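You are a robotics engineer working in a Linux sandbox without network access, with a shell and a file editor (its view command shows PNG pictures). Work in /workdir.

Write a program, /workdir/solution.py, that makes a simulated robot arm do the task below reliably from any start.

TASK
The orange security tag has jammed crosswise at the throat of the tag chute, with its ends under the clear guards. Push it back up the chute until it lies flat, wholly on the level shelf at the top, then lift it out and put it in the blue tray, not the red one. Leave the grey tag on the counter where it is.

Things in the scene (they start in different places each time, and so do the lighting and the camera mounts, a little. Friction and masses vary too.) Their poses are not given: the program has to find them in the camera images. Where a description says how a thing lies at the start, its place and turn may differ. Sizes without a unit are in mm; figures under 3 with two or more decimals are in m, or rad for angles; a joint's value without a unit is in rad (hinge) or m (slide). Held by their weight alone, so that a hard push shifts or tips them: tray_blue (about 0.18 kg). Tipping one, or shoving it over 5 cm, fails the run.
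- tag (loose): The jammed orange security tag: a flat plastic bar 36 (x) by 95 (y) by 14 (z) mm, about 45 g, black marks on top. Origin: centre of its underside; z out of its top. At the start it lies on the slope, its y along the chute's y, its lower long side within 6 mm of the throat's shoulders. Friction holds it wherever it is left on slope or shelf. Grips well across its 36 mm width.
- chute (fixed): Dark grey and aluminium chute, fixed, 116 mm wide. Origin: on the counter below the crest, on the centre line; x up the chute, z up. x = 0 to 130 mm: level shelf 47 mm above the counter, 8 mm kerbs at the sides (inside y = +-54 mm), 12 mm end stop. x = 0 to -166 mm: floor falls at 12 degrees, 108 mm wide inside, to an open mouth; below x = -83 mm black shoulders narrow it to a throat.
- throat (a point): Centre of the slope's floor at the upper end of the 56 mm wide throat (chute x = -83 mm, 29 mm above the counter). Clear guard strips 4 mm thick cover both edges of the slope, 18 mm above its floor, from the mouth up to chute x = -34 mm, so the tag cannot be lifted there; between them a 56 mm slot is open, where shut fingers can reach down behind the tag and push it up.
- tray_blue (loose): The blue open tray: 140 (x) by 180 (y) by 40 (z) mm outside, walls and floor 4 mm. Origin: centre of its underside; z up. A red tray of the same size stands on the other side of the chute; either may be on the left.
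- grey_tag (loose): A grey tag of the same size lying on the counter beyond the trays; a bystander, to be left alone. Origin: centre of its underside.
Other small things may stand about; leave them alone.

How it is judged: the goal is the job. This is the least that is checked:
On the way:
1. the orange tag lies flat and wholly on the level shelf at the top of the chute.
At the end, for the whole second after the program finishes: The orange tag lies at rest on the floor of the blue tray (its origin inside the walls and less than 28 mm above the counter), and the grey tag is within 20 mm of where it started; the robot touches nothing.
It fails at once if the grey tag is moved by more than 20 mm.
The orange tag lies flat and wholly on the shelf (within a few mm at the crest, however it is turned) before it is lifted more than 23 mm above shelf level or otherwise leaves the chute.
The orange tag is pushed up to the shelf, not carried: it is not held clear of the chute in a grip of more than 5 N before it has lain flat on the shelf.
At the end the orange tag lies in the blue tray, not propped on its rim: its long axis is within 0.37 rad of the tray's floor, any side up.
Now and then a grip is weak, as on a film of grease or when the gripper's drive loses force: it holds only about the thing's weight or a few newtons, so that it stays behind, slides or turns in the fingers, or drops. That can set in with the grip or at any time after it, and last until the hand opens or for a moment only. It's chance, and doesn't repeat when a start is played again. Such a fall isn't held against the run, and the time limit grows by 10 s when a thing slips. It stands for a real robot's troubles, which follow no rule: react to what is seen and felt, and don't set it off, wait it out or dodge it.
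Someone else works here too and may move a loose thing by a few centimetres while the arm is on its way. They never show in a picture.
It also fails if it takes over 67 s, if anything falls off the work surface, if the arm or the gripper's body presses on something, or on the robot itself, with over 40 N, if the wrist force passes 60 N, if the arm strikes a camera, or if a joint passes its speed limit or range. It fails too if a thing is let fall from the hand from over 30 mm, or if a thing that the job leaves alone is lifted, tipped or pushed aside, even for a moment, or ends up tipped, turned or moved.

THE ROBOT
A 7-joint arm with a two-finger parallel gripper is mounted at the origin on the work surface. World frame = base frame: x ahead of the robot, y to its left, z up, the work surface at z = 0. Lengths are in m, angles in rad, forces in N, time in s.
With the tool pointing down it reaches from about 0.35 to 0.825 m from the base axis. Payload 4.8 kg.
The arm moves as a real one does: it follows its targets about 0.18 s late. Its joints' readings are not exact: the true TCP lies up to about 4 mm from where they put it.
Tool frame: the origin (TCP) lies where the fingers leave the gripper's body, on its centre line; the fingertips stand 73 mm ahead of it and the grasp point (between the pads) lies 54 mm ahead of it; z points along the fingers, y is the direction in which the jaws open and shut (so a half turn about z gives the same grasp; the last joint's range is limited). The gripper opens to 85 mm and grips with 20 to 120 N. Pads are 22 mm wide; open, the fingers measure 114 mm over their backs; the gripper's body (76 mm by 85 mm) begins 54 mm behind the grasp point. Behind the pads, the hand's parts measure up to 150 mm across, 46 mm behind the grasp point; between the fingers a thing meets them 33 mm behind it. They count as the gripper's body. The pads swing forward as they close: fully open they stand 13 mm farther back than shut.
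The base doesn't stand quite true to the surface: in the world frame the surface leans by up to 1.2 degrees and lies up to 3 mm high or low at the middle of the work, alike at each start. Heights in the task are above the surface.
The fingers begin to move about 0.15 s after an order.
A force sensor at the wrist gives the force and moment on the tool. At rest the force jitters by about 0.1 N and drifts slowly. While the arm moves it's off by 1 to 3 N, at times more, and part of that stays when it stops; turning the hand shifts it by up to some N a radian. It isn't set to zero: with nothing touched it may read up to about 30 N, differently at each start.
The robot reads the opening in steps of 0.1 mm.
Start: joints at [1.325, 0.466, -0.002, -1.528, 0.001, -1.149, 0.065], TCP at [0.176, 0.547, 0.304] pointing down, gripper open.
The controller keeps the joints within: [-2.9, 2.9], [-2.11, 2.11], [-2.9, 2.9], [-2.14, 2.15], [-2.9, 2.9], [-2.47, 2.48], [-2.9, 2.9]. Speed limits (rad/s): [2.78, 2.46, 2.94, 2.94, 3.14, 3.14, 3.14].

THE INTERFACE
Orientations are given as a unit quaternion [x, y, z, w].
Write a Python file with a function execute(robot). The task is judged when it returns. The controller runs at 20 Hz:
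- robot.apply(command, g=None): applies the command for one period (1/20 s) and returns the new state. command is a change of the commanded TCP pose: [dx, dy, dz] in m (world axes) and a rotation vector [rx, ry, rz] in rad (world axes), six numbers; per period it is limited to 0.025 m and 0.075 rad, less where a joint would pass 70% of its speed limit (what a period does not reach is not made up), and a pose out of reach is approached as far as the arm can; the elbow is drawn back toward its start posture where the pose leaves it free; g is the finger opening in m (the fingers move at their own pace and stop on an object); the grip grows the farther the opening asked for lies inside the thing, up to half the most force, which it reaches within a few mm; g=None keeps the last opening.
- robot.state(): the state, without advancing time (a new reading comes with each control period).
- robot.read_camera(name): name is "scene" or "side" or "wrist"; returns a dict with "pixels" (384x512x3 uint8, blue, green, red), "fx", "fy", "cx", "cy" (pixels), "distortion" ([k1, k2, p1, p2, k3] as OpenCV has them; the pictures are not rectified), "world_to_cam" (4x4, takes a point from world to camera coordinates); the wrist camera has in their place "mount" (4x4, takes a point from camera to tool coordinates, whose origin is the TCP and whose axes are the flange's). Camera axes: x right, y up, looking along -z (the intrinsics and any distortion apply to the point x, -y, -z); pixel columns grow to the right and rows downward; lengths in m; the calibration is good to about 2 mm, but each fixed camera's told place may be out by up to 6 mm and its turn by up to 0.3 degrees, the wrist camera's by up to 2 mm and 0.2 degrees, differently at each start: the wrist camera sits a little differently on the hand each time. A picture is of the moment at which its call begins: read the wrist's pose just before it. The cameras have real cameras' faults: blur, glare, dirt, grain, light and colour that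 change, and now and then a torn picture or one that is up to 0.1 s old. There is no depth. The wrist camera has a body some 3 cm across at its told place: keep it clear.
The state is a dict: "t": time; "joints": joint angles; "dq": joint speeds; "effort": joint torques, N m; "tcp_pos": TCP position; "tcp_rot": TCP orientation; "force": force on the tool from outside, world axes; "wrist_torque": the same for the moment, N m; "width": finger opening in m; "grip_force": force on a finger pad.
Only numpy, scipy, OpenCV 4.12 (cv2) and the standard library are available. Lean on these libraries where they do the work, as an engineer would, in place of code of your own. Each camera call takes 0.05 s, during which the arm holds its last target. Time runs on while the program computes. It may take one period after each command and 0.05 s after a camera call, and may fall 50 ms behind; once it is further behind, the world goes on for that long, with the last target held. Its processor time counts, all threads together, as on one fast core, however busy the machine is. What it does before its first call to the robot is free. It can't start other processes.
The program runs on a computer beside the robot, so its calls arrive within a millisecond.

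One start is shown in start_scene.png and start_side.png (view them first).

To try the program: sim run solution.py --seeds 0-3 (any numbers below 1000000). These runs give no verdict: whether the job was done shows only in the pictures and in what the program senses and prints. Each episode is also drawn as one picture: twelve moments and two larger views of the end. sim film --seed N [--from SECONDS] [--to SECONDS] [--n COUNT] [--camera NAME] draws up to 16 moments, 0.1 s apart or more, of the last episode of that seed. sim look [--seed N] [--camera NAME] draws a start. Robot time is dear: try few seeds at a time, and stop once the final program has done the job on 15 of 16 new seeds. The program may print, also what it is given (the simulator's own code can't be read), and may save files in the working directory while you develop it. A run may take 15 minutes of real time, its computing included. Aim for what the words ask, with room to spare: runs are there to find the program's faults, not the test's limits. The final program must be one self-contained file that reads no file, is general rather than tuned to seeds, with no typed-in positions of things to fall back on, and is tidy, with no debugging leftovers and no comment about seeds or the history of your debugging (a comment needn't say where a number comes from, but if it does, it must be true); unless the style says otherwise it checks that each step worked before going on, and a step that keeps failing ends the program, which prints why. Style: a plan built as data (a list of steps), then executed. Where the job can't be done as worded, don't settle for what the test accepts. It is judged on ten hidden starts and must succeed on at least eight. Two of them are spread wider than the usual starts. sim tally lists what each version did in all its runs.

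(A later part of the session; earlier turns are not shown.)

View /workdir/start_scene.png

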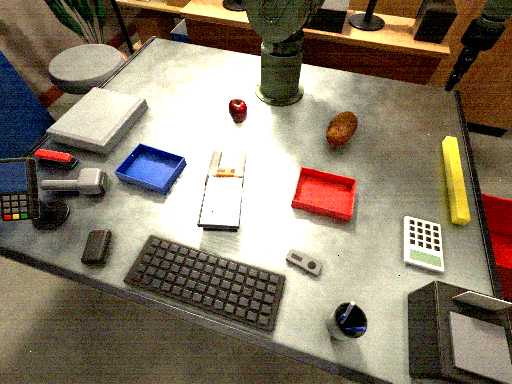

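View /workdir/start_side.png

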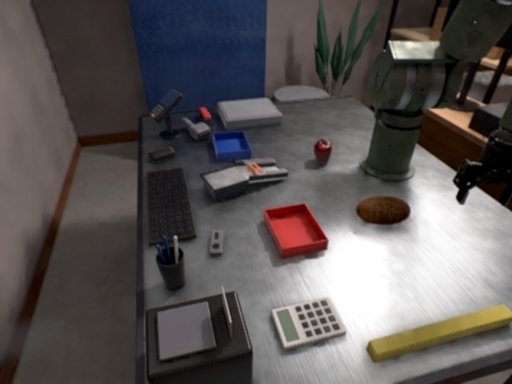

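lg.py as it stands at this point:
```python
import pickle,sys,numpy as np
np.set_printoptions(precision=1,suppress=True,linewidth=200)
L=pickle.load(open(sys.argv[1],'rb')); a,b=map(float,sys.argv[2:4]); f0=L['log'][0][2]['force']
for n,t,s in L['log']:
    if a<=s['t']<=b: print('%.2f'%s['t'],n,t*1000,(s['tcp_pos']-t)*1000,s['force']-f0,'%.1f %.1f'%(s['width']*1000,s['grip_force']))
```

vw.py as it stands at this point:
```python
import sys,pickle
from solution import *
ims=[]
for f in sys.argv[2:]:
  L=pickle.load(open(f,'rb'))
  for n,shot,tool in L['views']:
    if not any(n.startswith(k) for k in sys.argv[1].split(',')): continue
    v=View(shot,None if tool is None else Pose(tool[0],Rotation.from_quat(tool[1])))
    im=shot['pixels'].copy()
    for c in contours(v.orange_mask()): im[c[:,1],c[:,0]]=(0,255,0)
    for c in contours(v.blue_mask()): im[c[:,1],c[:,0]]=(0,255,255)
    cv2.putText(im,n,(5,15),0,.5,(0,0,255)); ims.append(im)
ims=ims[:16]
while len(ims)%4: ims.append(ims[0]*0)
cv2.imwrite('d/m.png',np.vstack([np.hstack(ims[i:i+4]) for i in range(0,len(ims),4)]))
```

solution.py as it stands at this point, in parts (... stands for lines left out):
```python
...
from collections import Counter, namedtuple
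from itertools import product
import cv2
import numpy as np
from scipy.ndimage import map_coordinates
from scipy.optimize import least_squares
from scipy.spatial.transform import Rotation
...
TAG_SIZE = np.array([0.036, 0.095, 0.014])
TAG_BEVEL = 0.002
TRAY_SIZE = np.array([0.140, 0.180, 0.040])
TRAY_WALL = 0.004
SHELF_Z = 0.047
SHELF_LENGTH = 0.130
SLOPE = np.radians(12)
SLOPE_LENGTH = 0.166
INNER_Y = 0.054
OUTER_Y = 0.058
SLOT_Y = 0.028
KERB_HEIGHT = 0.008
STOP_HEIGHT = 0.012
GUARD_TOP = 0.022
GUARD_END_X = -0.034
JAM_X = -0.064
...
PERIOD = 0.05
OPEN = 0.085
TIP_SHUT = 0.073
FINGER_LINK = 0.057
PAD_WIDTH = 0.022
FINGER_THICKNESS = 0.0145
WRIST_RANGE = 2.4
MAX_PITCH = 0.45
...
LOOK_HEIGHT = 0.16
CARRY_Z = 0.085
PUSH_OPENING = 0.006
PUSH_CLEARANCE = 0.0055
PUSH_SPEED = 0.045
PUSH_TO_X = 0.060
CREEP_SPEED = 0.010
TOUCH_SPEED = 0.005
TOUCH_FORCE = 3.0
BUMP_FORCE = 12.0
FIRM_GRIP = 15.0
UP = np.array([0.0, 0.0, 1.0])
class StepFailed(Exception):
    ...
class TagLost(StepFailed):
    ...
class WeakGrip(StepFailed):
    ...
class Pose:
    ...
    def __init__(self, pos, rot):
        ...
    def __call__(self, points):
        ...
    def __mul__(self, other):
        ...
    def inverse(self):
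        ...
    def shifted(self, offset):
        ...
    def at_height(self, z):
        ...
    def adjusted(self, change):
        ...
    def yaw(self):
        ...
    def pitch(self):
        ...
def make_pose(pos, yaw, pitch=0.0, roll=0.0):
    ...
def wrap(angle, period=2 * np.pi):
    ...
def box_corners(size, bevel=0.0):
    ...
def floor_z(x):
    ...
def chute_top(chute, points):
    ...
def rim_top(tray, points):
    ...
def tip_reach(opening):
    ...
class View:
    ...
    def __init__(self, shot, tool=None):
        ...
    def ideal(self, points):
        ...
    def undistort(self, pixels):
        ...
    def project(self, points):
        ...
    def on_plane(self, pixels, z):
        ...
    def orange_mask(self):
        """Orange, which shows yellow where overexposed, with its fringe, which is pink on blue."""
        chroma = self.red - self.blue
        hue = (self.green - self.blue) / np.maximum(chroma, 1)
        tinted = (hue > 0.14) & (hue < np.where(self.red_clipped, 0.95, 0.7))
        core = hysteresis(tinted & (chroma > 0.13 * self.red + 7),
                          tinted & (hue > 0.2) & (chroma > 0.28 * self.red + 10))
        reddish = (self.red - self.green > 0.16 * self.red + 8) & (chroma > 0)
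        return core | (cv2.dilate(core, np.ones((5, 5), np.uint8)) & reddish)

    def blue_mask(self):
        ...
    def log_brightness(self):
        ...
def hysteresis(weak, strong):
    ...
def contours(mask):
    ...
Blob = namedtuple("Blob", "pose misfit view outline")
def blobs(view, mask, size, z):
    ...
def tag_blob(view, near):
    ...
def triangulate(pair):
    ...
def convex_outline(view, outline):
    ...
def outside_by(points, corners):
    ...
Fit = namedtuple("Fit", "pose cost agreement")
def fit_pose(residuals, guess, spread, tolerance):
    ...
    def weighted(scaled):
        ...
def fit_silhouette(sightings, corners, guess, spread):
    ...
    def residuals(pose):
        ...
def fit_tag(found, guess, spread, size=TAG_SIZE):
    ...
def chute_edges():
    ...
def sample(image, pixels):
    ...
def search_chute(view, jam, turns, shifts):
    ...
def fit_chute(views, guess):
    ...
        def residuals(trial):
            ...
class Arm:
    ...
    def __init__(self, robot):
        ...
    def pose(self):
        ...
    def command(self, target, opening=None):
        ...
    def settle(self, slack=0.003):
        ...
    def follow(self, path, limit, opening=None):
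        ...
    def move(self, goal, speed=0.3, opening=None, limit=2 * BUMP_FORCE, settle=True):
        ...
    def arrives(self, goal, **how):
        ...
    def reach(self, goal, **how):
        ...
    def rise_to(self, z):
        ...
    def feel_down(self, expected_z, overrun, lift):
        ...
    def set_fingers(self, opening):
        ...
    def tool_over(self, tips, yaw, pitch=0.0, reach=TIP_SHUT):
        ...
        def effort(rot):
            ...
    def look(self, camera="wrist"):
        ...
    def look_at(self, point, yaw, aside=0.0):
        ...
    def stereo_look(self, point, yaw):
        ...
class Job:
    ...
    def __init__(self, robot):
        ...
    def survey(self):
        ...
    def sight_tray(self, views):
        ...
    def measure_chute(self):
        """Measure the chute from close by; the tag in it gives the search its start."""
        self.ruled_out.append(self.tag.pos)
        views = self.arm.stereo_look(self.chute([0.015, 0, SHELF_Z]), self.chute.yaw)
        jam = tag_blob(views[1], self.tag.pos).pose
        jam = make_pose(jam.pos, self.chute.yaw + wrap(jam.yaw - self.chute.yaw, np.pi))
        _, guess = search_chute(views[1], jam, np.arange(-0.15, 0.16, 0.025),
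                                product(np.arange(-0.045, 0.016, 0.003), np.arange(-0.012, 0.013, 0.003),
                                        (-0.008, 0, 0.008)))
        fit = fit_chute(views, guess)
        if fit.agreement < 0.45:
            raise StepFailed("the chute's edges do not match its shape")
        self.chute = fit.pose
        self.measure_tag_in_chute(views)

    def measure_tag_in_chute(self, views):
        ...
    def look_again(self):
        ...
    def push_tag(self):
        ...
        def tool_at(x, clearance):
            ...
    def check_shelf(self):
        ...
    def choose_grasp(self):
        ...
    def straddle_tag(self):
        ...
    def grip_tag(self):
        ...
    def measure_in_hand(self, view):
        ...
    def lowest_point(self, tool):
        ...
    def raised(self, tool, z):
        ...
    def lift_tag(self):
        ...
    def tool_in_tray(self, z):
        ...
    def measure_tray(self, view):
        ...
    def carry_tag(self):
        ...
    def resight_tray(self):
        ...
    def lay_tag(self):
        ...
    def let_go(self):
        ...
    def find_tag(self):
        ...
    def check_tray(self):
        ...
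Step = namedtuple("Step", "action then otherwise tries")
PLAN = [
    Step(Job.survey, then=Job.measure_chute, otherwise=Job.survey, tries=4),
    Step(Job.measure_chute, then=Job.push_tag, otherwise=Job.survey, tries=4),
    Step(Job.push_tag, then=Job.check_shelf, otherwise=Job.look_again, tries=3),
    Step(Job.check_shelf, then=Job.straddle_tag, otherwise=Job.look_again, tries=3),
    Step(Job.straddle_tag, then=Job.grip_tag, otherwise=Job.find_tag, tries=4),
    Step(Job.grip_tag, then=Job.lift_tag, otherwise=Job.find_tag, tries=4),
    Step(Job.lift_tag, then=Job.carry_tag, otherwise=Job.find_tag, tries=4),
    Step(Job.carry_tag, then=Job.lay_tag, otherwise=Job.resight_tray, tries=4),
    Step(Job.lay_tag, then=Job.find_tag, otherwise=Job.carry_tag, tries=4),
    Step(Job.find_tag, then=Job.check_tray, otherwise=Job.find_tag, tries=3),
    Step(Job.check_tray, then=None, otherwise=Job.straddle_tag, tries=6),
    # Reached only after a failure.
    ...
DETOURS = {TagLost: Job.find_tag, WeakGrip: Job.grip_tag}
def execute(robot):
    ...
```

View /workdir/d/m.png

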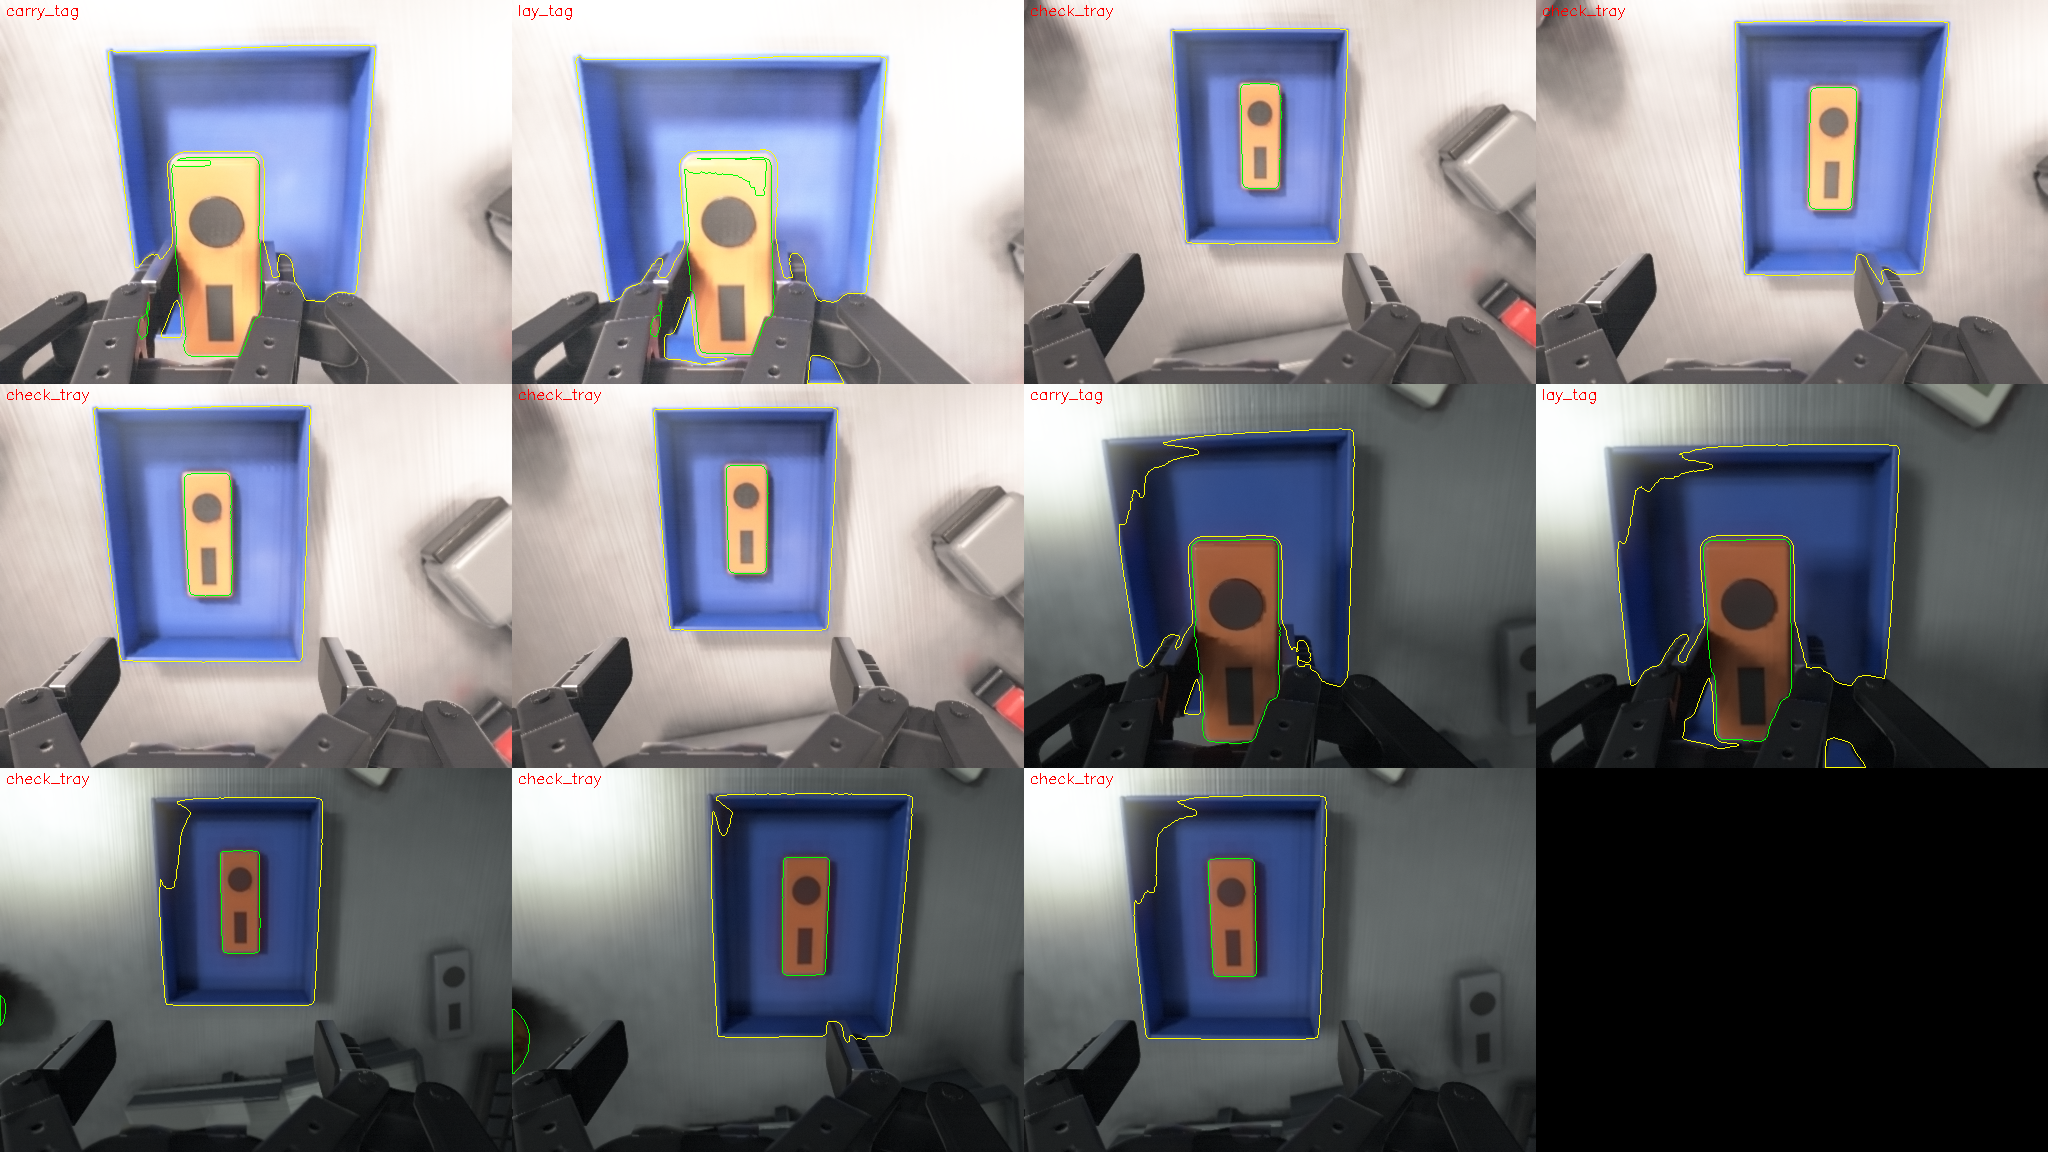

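```bash
cd /workdir; cat > pk.py <<'E'
import pickle,sys,numpy as np
for f in sys.argv[1:]:
    L=pickle.load(open(f,'rb')); f0=L['log'][0][2]['force']; d={}
    for n,t,s in L['log']:
        F=np.linalg.norm(s['force']-f0)
        if F>d.get(n,(0,0))[0]: d[n]=(F,s['t'])
    print(f[-10:],' '.join('%s %.0f@%.1f'%(k,*v) for k,v in d.items() if v[0]>6))
E
python3 pk.py d/r_17992148*
python3 - <<'E'
s=open('solution.py').read()
s=s.replace("np.where(self.red_clipped, 0.95, 0.7)","np.where(self.red_clipped, 1.15, 0.7)").replace("(-0.008, 0, 0.008)","(-0.014, -0.007, 0, 0.007, 0.014)")
open('solution.py','w').write(s)
E
cat > hook.py <<'E'
VERB=False
_H={'n':None,'done':False}
def HOOK(arm,t,o):
    job=_J[0]
    if _cur[0]=='carry_tag' and not _H['done']:
        if 'd' not in _H:
            _H['d']=DROPS[int(abs(job.chute.pos[0])*1e4)%len(DROPS)]
        p=arm.pose.pos
        a=abs(job.chute.inverse()(p)[1]); b=np.linalg.norm((p-job.tray.pos)[:2])
        kind,val=_H['d']
        if (a>val if kind=='c' else b<val):
            _H['done']=True; print('DROP',_H['d'],arm.state['t'])
            for _ in range(12): _cmd(arm,arm.target)
            h=arm.holding; arm.holding=None
            for _ in range(8): _cmd(arm,arm.target,0.05)
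            arm.holding=h; return 0.02
    return o
E
(cat solution.py; echo "DROPS=[('c',0.02),('t',0.135)]"; cat hook.py tail.py) > dev.py; sim run dev.py --seeds 5-8
```

```text
711728.pkl push_tag 33@9.7 straddle_tag 15@22.5 grip_tag 25@23.5
466346.pkl push_tag 12@10.5 straddle_tag 17@22.9 grip_tag 27@23.9
018210.pkl push_tag 15@11.0 straddle_tag 19@22.9 grip_tag 26@23.9 lay_tag 6@31.9
878834.pkl push_tag 13@10.4 straddle_tag 20@23.1 grip_tag 27@24.1 lay_tag 26@32.9
seed 5: ran (51.34 s, 0.59 s of it while the program computed)
  peaks (forces smoothed over 0.04 s; joint_speed as a share of its limit): {'wrist_N': 19.66, 'joint_speed': 0.39}
  printed:
      [0.4] survey rel [-0.064   0.      0.0404] yaw -0.000 pitch 0.00 chute [ 0.6307 -0.0856  0.    ] [ 0.      0.     -0.1141] tray [ 0.5435 -0.3411  0.0204] -0.11 w 0.0854 g 0
      [5.2] measure_chute rel [-0.0603 -0.0008  0.0408] yaw -0.049 pitch 0.01 chute [ 0.6279 -0.0799 -0.0024] [ 0.0004 -0.0001 -0.1211] w 0.0850 g 0
         feel 0.0974395943149826 err -0.9 mm
      [15.6] push_tag rel [ 0.06   -0.0008  0.054 ] yaw -0.049 pitch 0.01 chute [ 0.6279 -0.0799 -0.0033] [ 0.0004 -0.0001 -0.1211] w 0.0060 g 0
      [18.9] check_shelf rel [0.0609 0.0015 0.0551] yaw 0.000 pitch -0.00 w 0.0850 g 0
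         feel 0.11284439659993033 err -0.6 mm
      [24.6] straddle_tag rel [0.0608 0.0019 0.056 ] yaw -0.000 pitch -0.01 w 0.0580 g 0
      [25.1] grip_tag rel [0.0608 0.0019 0.056 ] yaw -0.000 pitch -0.01 w 0.0343 g 60
         in hand moved 3.6 mm [-0.001   0.0009  0.0692] [ 0.9992  0.0061 -0.0398]
      [26.4] lift_tag rel [0.0608 0.0019 0.056 ] yaw -0.000 pitch -0.01 w 0.0343 g 60
    DROP ('t', 0.135) 27.4417
      [28.8] carry_tag rel [0.0608 0.0019 0.056 ] yaw -0.000 pitch -0.01 tray [ 0.5435 -0.3411  0.0204] -0.11 w 0.0217 g 0
    28.8 s, carry_tag: the tag slipped out of the fingers
      [32.3] find_tag rel [-0.0203 -0.2226  0.0322] yaw 0.337 pitch 0.36 w 0.0850 g 0
      [32.3] check_tray rel [0.0296 0.0389 0.0093] yaw 0.314 pitch 0.36 tray [ 0.5477 -0.3342  0.0196] -0.10 w 0.0850 g 0
    32.3 s, check_tray: the tag does not lie on the blue tray's floor
         feel None None
      [39.2] straddle_tag rel [-0.0202 -0.2217  0.0318] yaw 0.341 pitch 0.36 w 0.0480 g 0
      [39.6] grip_tag rel [-0.0202 -0.2217  0.0318] yaw 0.341 pitch 0.36 w 0.0346 g 63
         in hand moved 5.2 mm [-0.0248  0.0006  0.0658] [ 0.995   0.0022 -0.0995]
      [41.1] lift_tag rel [-0.0202 -0.2217  0.0318] yaw 0.341 pitch 0.36 w 0.0346 g 63
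         in hand moved 2.2 mm [-0.0265  0.0005  0.0669] [ 0.9945  0.0025 -0.1044]
      [42.7] carry_tag rel [-0.0202 -0.2217  0.0318] yaw 0.341 pitch 0.36 tray [ 0.5482 -0.3357  0.0183] -0.09 w 0.0346 g 63
         in hand moved 1.2 mm [-0.0264  0.0003  0.0673] [ 0.9927  0.0047 -0.1207]
         feel 0.0781689131875862 err 3.5 mm
      [46.7] lay_tag rel [-0.0002  0.0001 -0.0043] yaw -0.004 pitch 0.00 w 0.0520 g 0
      [50.0] find_tag rel [-0.0502 -0.2639  0.0154] yaw 0.005 pitch -0.02 w 0.0850 g 0
      [50.0] check_tray rel [-0.0004 -0.0019 -0.0069] yaw -0.020 pitch -0.02 tray [ 0.5468 -0.334   0.0189] -0.10 w 0.0850 g 0
    50.0 s: the orange tag lies in the blue tray.
    d/r_1799214932596095060.pkl
seed 6: ran (48.95 s, 0.65 s of it while the program computed)
  peaks (forces smoothed over 0.04 s; joint_speed as a share of its limit): {'wrist_N': 20.09, 'joint_speed': 0.4}
  printed:
      [0.5] survey rel [-0.064   0.      0.0404] yaw 0.000 pitch 0.00 chute [0.5415 0.0021 0.    ] [ 0.      0.     -0.0623] tray [ 0.4013 -0.2033  0.0189] 0.15 w 0.0854 g 0
      [4.8] measure_chute rel [-0.0662  0.0012  0.0389] yaw -0.021 pitch 0.01 chute [ 0.539   0.0026 -0.0015] [-0.001   0.0018 -0.062 ] w 0.0850 g 0
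         feel 0.09619722539556635 err -2.2 mm
      [15.1] push_tag rel [0.06   0.0012 0.054 ] yaw -0.021 pitch 0.01 chute [ 0.539   0.0026 -0.0037] [-0.001   0.0018 -0.062 ] w 0.0060 g 0
      [18.4] check_shelf rel [0.0613 0.0017 0.0549] yaw -0.008 pitch -0.00 w 0.0850 g 0
         feel 0.11186971973718732 err -0.4 mm
      [23.6] straddle_tag rel [0.0615 0.0009 0.0554] yaw -0.006 pitch -0.00 w 0.0580 g 0
      [24.1] grip_tag rel [0.0615 0.0009 0.0554] yaw -0.006 pitch -0.00 w 0.0343 g 60
         in hand moved 1.6 mm [-0.0006  0.0005  0.0686] [0.9999 0.004  0.0138]
      [25.4] lift_tag rel [0.0615 0.0009 0.0554] yaw -0.006 pitch -0.00 w 0.0343 g 60
    DROP ('t', 0.135) 26.3833
      [27.7] carry_tag rel [0.0615 0.0009 0.0554] yaw -0.006 pitch -0.00 tray [ 0.4013 -0.2033  0.0189] 0.15 w 0.0217 g 0
    27.7 s, carry_tag: the tag slipped out of the fingers
      [30.7] find_tag rel [-0.0737 -0.1558  0.0506] yaw 0.147 pitch -0.03 w 0.0850 g 0
      [30.7] check_tray rel [0.0593 0.043  0.0279] yaw -0.060 pitch -0.03 tray [ 0.4033 -0.1995  0.0193] 0.15 w 0.0850 g 0
    30.7 s, check_tray: the tag does not lie on the blue tray's floor
         feel None None
      [36.9] straddle_tag rel [-0.0731 -0.1566  0.0498] yaw 0.149 pitch -0.02 w 0.0580 g 0
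      [37.3] grip_tag rel [-0.0731 -0.1566  0.0498] yaw 0.149 pitch -0.02 w 0.0346 g 58
         in hand moved 1.2 mm [-0.0007  0.0008  0.0661] [ 0.9999  0.0002 -0.0145]
      [38.7] lift_tag rel [-0.0731 -0.1566  0.0498] yaw 0.149 pitch -0.02 w 0.0344 g 60
         in hand moved 3.6 mm [-0.0013  0.0002  0.0675] [ 0.9996 -0.0051  0.0287]
      [39.9] carry_tag rel [-0.0731 -0.1566  0.0498] yaw 0.149 pitch -0.02 tray [ 0.4032 -0.1981  0.0184] 0.15 w 0.0344 g 60
         in hand moved 1.1 mm [-0.0013  0.0003  0.0682] [ 0.9998 -0.0082  0.0205]
         feel 0.07917747939502764 err 1.5 mm
      [44.6] lay_tag rel [-0.0002  0.0008 -0.0076] yaw 0.009 pitch 0.00 w 0.0520 g 0
      [47.6] find_tag rel [-0.1244 -0.2071  0.0153] yaw 0.212 pitch 0.02 w 0.0850 g 0
      [47.6] check_tray rel [-0.0001  0.003  -0.0069] yaw -0.001 pitch 0.03 tray [ 0.4026 -0.1992  0.0189] 0.15 w 0.0850 g 0
    47.6 s: the orange tag lies in the blue tray.
    d/r_1799214934148422440.pkl
seed 7: ran (32.71 s, 0.56 s of it while the program computed)
  peaks (forces smoothed over 0.04 s; joint_speed as a share of its limit): {'wrist_N': 20.49, 'joint_speed': 0.39}
  printed:
      [0.4] survey rel [-0.064   0.      0.0404] yaw -0.000 pitch 0.00 chute [0.5899 0.0563 0.    ] [ 0.      0.     -0.1962] tray [0.3993 0.3841 0.0192] -0.11 w 0.0854 g 0
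      [4.6] measure_chute rel [-0.0632  0.0023  0.0402] yaw 0.024 pitch -0.00 chute [ 0.5924  0.0515 -0.0043] [-0.0014  0.0007 -0.1522] w 0.0850 g 0
         feel 0.09541313912714802 err -0.7 mm
      [14.8] push_tag rel [0.06   0.0023 0.054 ] yaw 0.024 pitch -0.00 chute [ 0.5924  0.0515 -0.005 ] [-0.0014  0.0007 -0.1522] w 0.0060 g 0
      [18.2] check_shelf rel [0.0598 0.0045 0.0554] yaw -0.003 pitch -0.00 w 0.0850 g 0
         feel 0.11074385989544647 err -1.1 mm
      [23.7] straddle_tag rel [0.0602 0.0047 0.0562] yaw 0.003 pitch -0.00 w 0.0580 g 0
      [24.2] grip_tag rel [0.0602 0.0047 0.0562] yaw 0.003 pitch -0.00 w 0.0343 g 60
         in hand moved 0.4 mm [-0.0005 -0.      0.0672] [ 1.     -0.0004 -0.003 ]
      [25.5] lift_tag rel [0.0602 0.0047 0.0562] yaw 0.003 pitch -0.00 w 0.0343 g 60
    DROP ('t', 0.135) 27.0083
      [28.4] carry_tag rel [0.0602 0.0047 0.0562] yaw 0.003 pitch -0.00 tray [0.3993 0.3841 0.0192] -0.11 w 0.0217 g 0
    28.4 s, carry_tag: the tag slipped out of the fingers
      [31.4] find_tag rel [-0.2431  0.2676  0.007 ] yaw -0.015 pitch 0.00 w 0.0850 g 0
      [31.4] check_tray rel [ 0.0001 -0.0304 -0.0086] yaw -0.085 pitch 0.01 tray [0.3951 0.3832 0.0102] -0.08 w 0.0850 g 0
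    31.4 s: the orange tag lies in the blue tray.
    d/r_1799214917859980030.pkl
seed 8: ran (50.75 s, 0.45 s of it while the program computed)
  peaks (forces smoothed over 0.04 s; joint_speed as a share of its limit): {'wrist_N': 20.82, 'joint_speed': 0.44}; upsets: ['tray_blue was moved 16 mm at 39.7 s']
  printed:
      [0.4] survey rel [-0.064   0.      0.0404] yaw -0.000 pitch 0.00 chute [0.5109 0.0868 0.    ] [0.     0.     0.1809] tray [ 0.4327 -0.2657  0.0184] -0.12 w 0.0854 g 0
      [4.5] measure_chute rel [-0.0655 -0.0014  0.0403] yaw -0.026 pitch 0.00 chute [ 0.5072  0.0867 -0.0055] [-0.0003  0.0003  0.184 ] w 0.0850 g 0
         feel 0.09546030653113591 err 1.1 mm
      [14.4] push_tag rel [ 0.06   -0.0014  0.054 ] yaw -0.026 pitch 0.00 chute [ 0.5072  0.0867 -0.0044] [-0.0003  0.0003  0.184 ] w 0.0060 g 0
      [17.8] check_shelf rel [0.0629 0.0004 0.0551] yaw -0.001 pitch 0.00 w 0.0850 g 0
         feel 0.1104471475420979 err -1.4 mm
      [23.8] straddle_tag rel [0.0627 0.0007 0.0556] yaw -0.001 pitch 0.00 w 0.0580 g 0
      [24.2] grip_tag rel [0.0627 0.0007 0.0556] yaw -0.001 pitch 0.00 w 0.0343 g 60
         in hand moved 2.8 mm [-0.0003 -0.0001  0.0658] [-0.9984 -0.007   0.0555]
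      [25.6] lift_tag rel [0.0627 0.0007 0.0556] yaw -0.001 pitch 0.00 w 0.0343 g 60
    DROP ('c', 0.02) 26.05
      [27.4] carry_tag rel [0.0627 0.0007 0.0556] yaw -0.001 pitch 0.00 tray [ 0.4327 -0.2657  0.0184] -0.12 w 0.0217 g 0
    27.4 s, carry_tag: the tag slipped out of the fingers
      [30.4] find_tag rel [ 0.0175 -0.0491  0.0656] yaw -0.047 pitch -0.20 w 0.0850 g 0
      [30.4] check_tray rel [0.0647 0.3169 0.0427] yaw 0.252 pitch -0.20 tray [ 0.4327 -0.2657  0.0184] -0.12 w 0.0850 g 0
    30.4 s, check_tray: the tag does not lie on the blue tray's floor
         feel None None
      [36.9] straddle_tag rel [ 0.0176 -0.0477  0.0649] yaw -0.042 pitch -0.20 w 0.0580 g 0
      [37.3] grip_tag rel [ 0.0176 -0.0477  0.0649] yaw -0.042 pitch -0.20 w 0.0343 g 60
         in hand moved 2.9 mm [ 0.0102 -0.0003  0.068 ] [-0.9999 -0.0048  0.0124]
      [38.6] lift_tag rel [ 0.0176 -0.0477  0.0649] yaw -0.042 pitch -0.20 w 0.0343 g 60
         in hand moved 3.3 mm [ 0.0095 -0.0008  0.0705] [-1.     -0.0044 -0.0025]
         in hand moved 1.2 mm [ 0.0095 -0.0008  0.0705] [-0.9996 -0.0029 -0.0271]
      [41.9] carry_tag rel [ 0.0176 -0.0477  0.0649] yaw -0.042 pitch -0.20 tray [ 0.4437 -0.2456  0.0189] -0.09 w 0.0343 g 60
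         in hand moved 1.1 mm [ 0.0096 -0.0008  0.0707] [-0.9999 -0.0038 -0.0105]
         feel 0.08180027911387111 err 1.2 mm
      [46.2] lay_tag rel [ 0.0004  0.0002 -0.0077] yaw -0.004 pitch 0.00 w 0.0520 g 0
      [49.4] find_tag rel [-0.124  -0.316   0.0192] yaw -0.271 pitch -0.04 w 0.0850 g 0
      [49.4] check_tray rel [-0.0014 -0.0005 -0.0033] yaw -0.002 pitch -0.04 tray [ 0.4446 -0.2463  0.0182] -0.08 w 0.0850 g 0
    49.4 s: the orange tag lies in the blue tray.
    d/r_1799214935700412040.pkl
seed 5 drawn, picture: /workdir/pics/film_19_5.png
seed 6 drawn, picture: /workdir/pics/film_19_6.png
seed 7 drawn, picture: /workdir/pics/film_19_7.png
seed 8 drawn, picture: /workdir/pics/film_19_8.png
4 run
```

```bash
cd /workdir; python3 lg.py d/r_1799214859808711728.pkl 8.6 10.2; python3 vw.py find,strad d/r_1799214932596095060.pkl d/r_1799214934148422440.pkl 
```

View /workdir/d/m.png

View /workdir/pics/film_19_8.png

```text
8.64 push_tag [476.1 124.   99.2] [-0.3  0.2  1.3] [-1.4 -0.1  0. ] 6.0 0.0
8.69 push_tag [476.1 124.   98.7] [-0.2  0.2  1.5] [-1.4 -0.2 -0.2] 6.0 0.0
8.74 push_tag [476.1 124.   98.2] [-0.2  0.2  1.7] [-1.3 -0.2 -0.2] 6.0 0.0
8.79 push_tag [476.1 124.   97.7] [-0.1  0.2  1.9] [-1.2  0.1 -0.1] 6.0 0.0
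8.84 push_tag [476.1 124.   97.2] [0.  0.3 2.1] [-1.2 -0.2  0.1] 6.0 0.0
8.89 push_tag [476.1 124.   96.7] [0.1 0.3 2.3] [-1.3 -0.3 -0.1] 6.0 0.0
8.94 push_tag [476.1 124.   96.2] [0.2 0.3 2.5] [-1.5 -0.1 -0. ] 6.0 0.0
8.99 push_tag [476.1 124.   95.7] [0.3 0.4 2.7] [-1.3 -0.  -0.2] 6.0 0.0
9.04 push_tag [476.1 124.   95.2] [0.4 0.4 2.9] [-1.3 -0.2 -0.2] 6.0 0.0
9.09 push_tag [476.1 124.   94.7] [0.5 0.5 3.1] [-1.3 -0.2 -0.2] 6.0 0.0
9.14 push_tag [476.1 124.   94.5] [0.6 0.5 3.1] [-1.2 -0.   0.1] 6.0 0.0
9.19 push_tag [476.1 124.   94.2] [0.7 0.6 3.1] [-1.2 -0.2  0.1] 6.0 0.0
9.24 push_tag [476.1 124.   94. ] [0.8 0.6 3.1] [-1.2 -0.   0. ] 6.0 0.0
9.29 push_tag [476.1 124.   93.7] [0.8 0.6 3.1] [-1.3  0.3 -0.1] 6.0 0.0
9.34 push_tag [476.1 124.   93.5] [0.8 0.7 3.1] [-1.4 -0.1  0.1] 6.0 0.0
9.39 push_tag [476.1 124.   93.2] [0.8 0.6 3. ] [-1.4 -0.  -0.1] 6.0 0.0
9.44 push_tag [476.1 124.   93. ] [0.7 0.6 2.8] [-1.4 -0.   0.1] 6.0 0.0
9.49 push_tag [476.1 124.   92.7] [0.6 0.5 2.5] [-1.3  0.1 -0.3] 6.0 0.0
9.54 push_tag [476.1 124.   92.5] [0.4 0.5 2.2] [-1.2  0.1  0. ] 6.0 0.0
9.59 push_tag [476.1 124.   92.2] [0.3 0.4 1.9] [-0.9  0.2  1.1] 6.0 0.5
9.64 push_tag [476.1 124.   92. ] [0.4 0.4 1.7] [-2.6  1.3 17.3] 6.0 8.7
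9.69 push_tag [476.1 124.   99.2] [ 0.4  0.4 -5.6] [-5.3  2.6 28.4] 6.0 14.3
9.74 push_tag [476.1 124.   99.2] [ 0.5  0.3 -5.7] [-8.5  4.3 31.6] 6.0 16.0
9.79 push_tag [476.1 124.   99.2] [ 0.5  0.3 -5.6] [-11.3   5.6  25.6] 6.0 13.4
9.84 push_tag [476.1 124.   99.2] [ 0.6  0.4 -5.3] [-6.4  2.7  6.4] 6.0 3.5
9.89 push_tag [476.1 124.   99.2] [ 0.9  0.4 -4.7] [-1.1 -0.   0.1] 6.0 0.0
9.94 push_tag [476.1 124.   99.2] [ 0.9  0.2 -4.1] [-1.3 -0.  -0.3] 6.0 0.0
9.99 push_tag [476.1 124.   99.2] [ 0.6  0.1 -3.4] [-1.2 -0.  -0.4] 6.0 0.0
10.04 push_tag [476.1 124.   99.2] [ 0.2 -0.  -2.7] [-0.9 -0.3 -0. ] 6.0 0.0
10.09 push_tag [476.1 124.   99.2] [-0.  -0.1 -2. ] [-1.  -0.1 -0.2] 6.0 0.0
10.14 push_tag [476.1 124.   99.2] [-0.1 -0.1 -1.3] [-1.  -0.4  0.1] 6.0 0.0
10.19 push_tag [476.1 124.   99.2] [ 0.   0.  -0.6] [-1.1  0.2  0.2] 6.0 0.0
```

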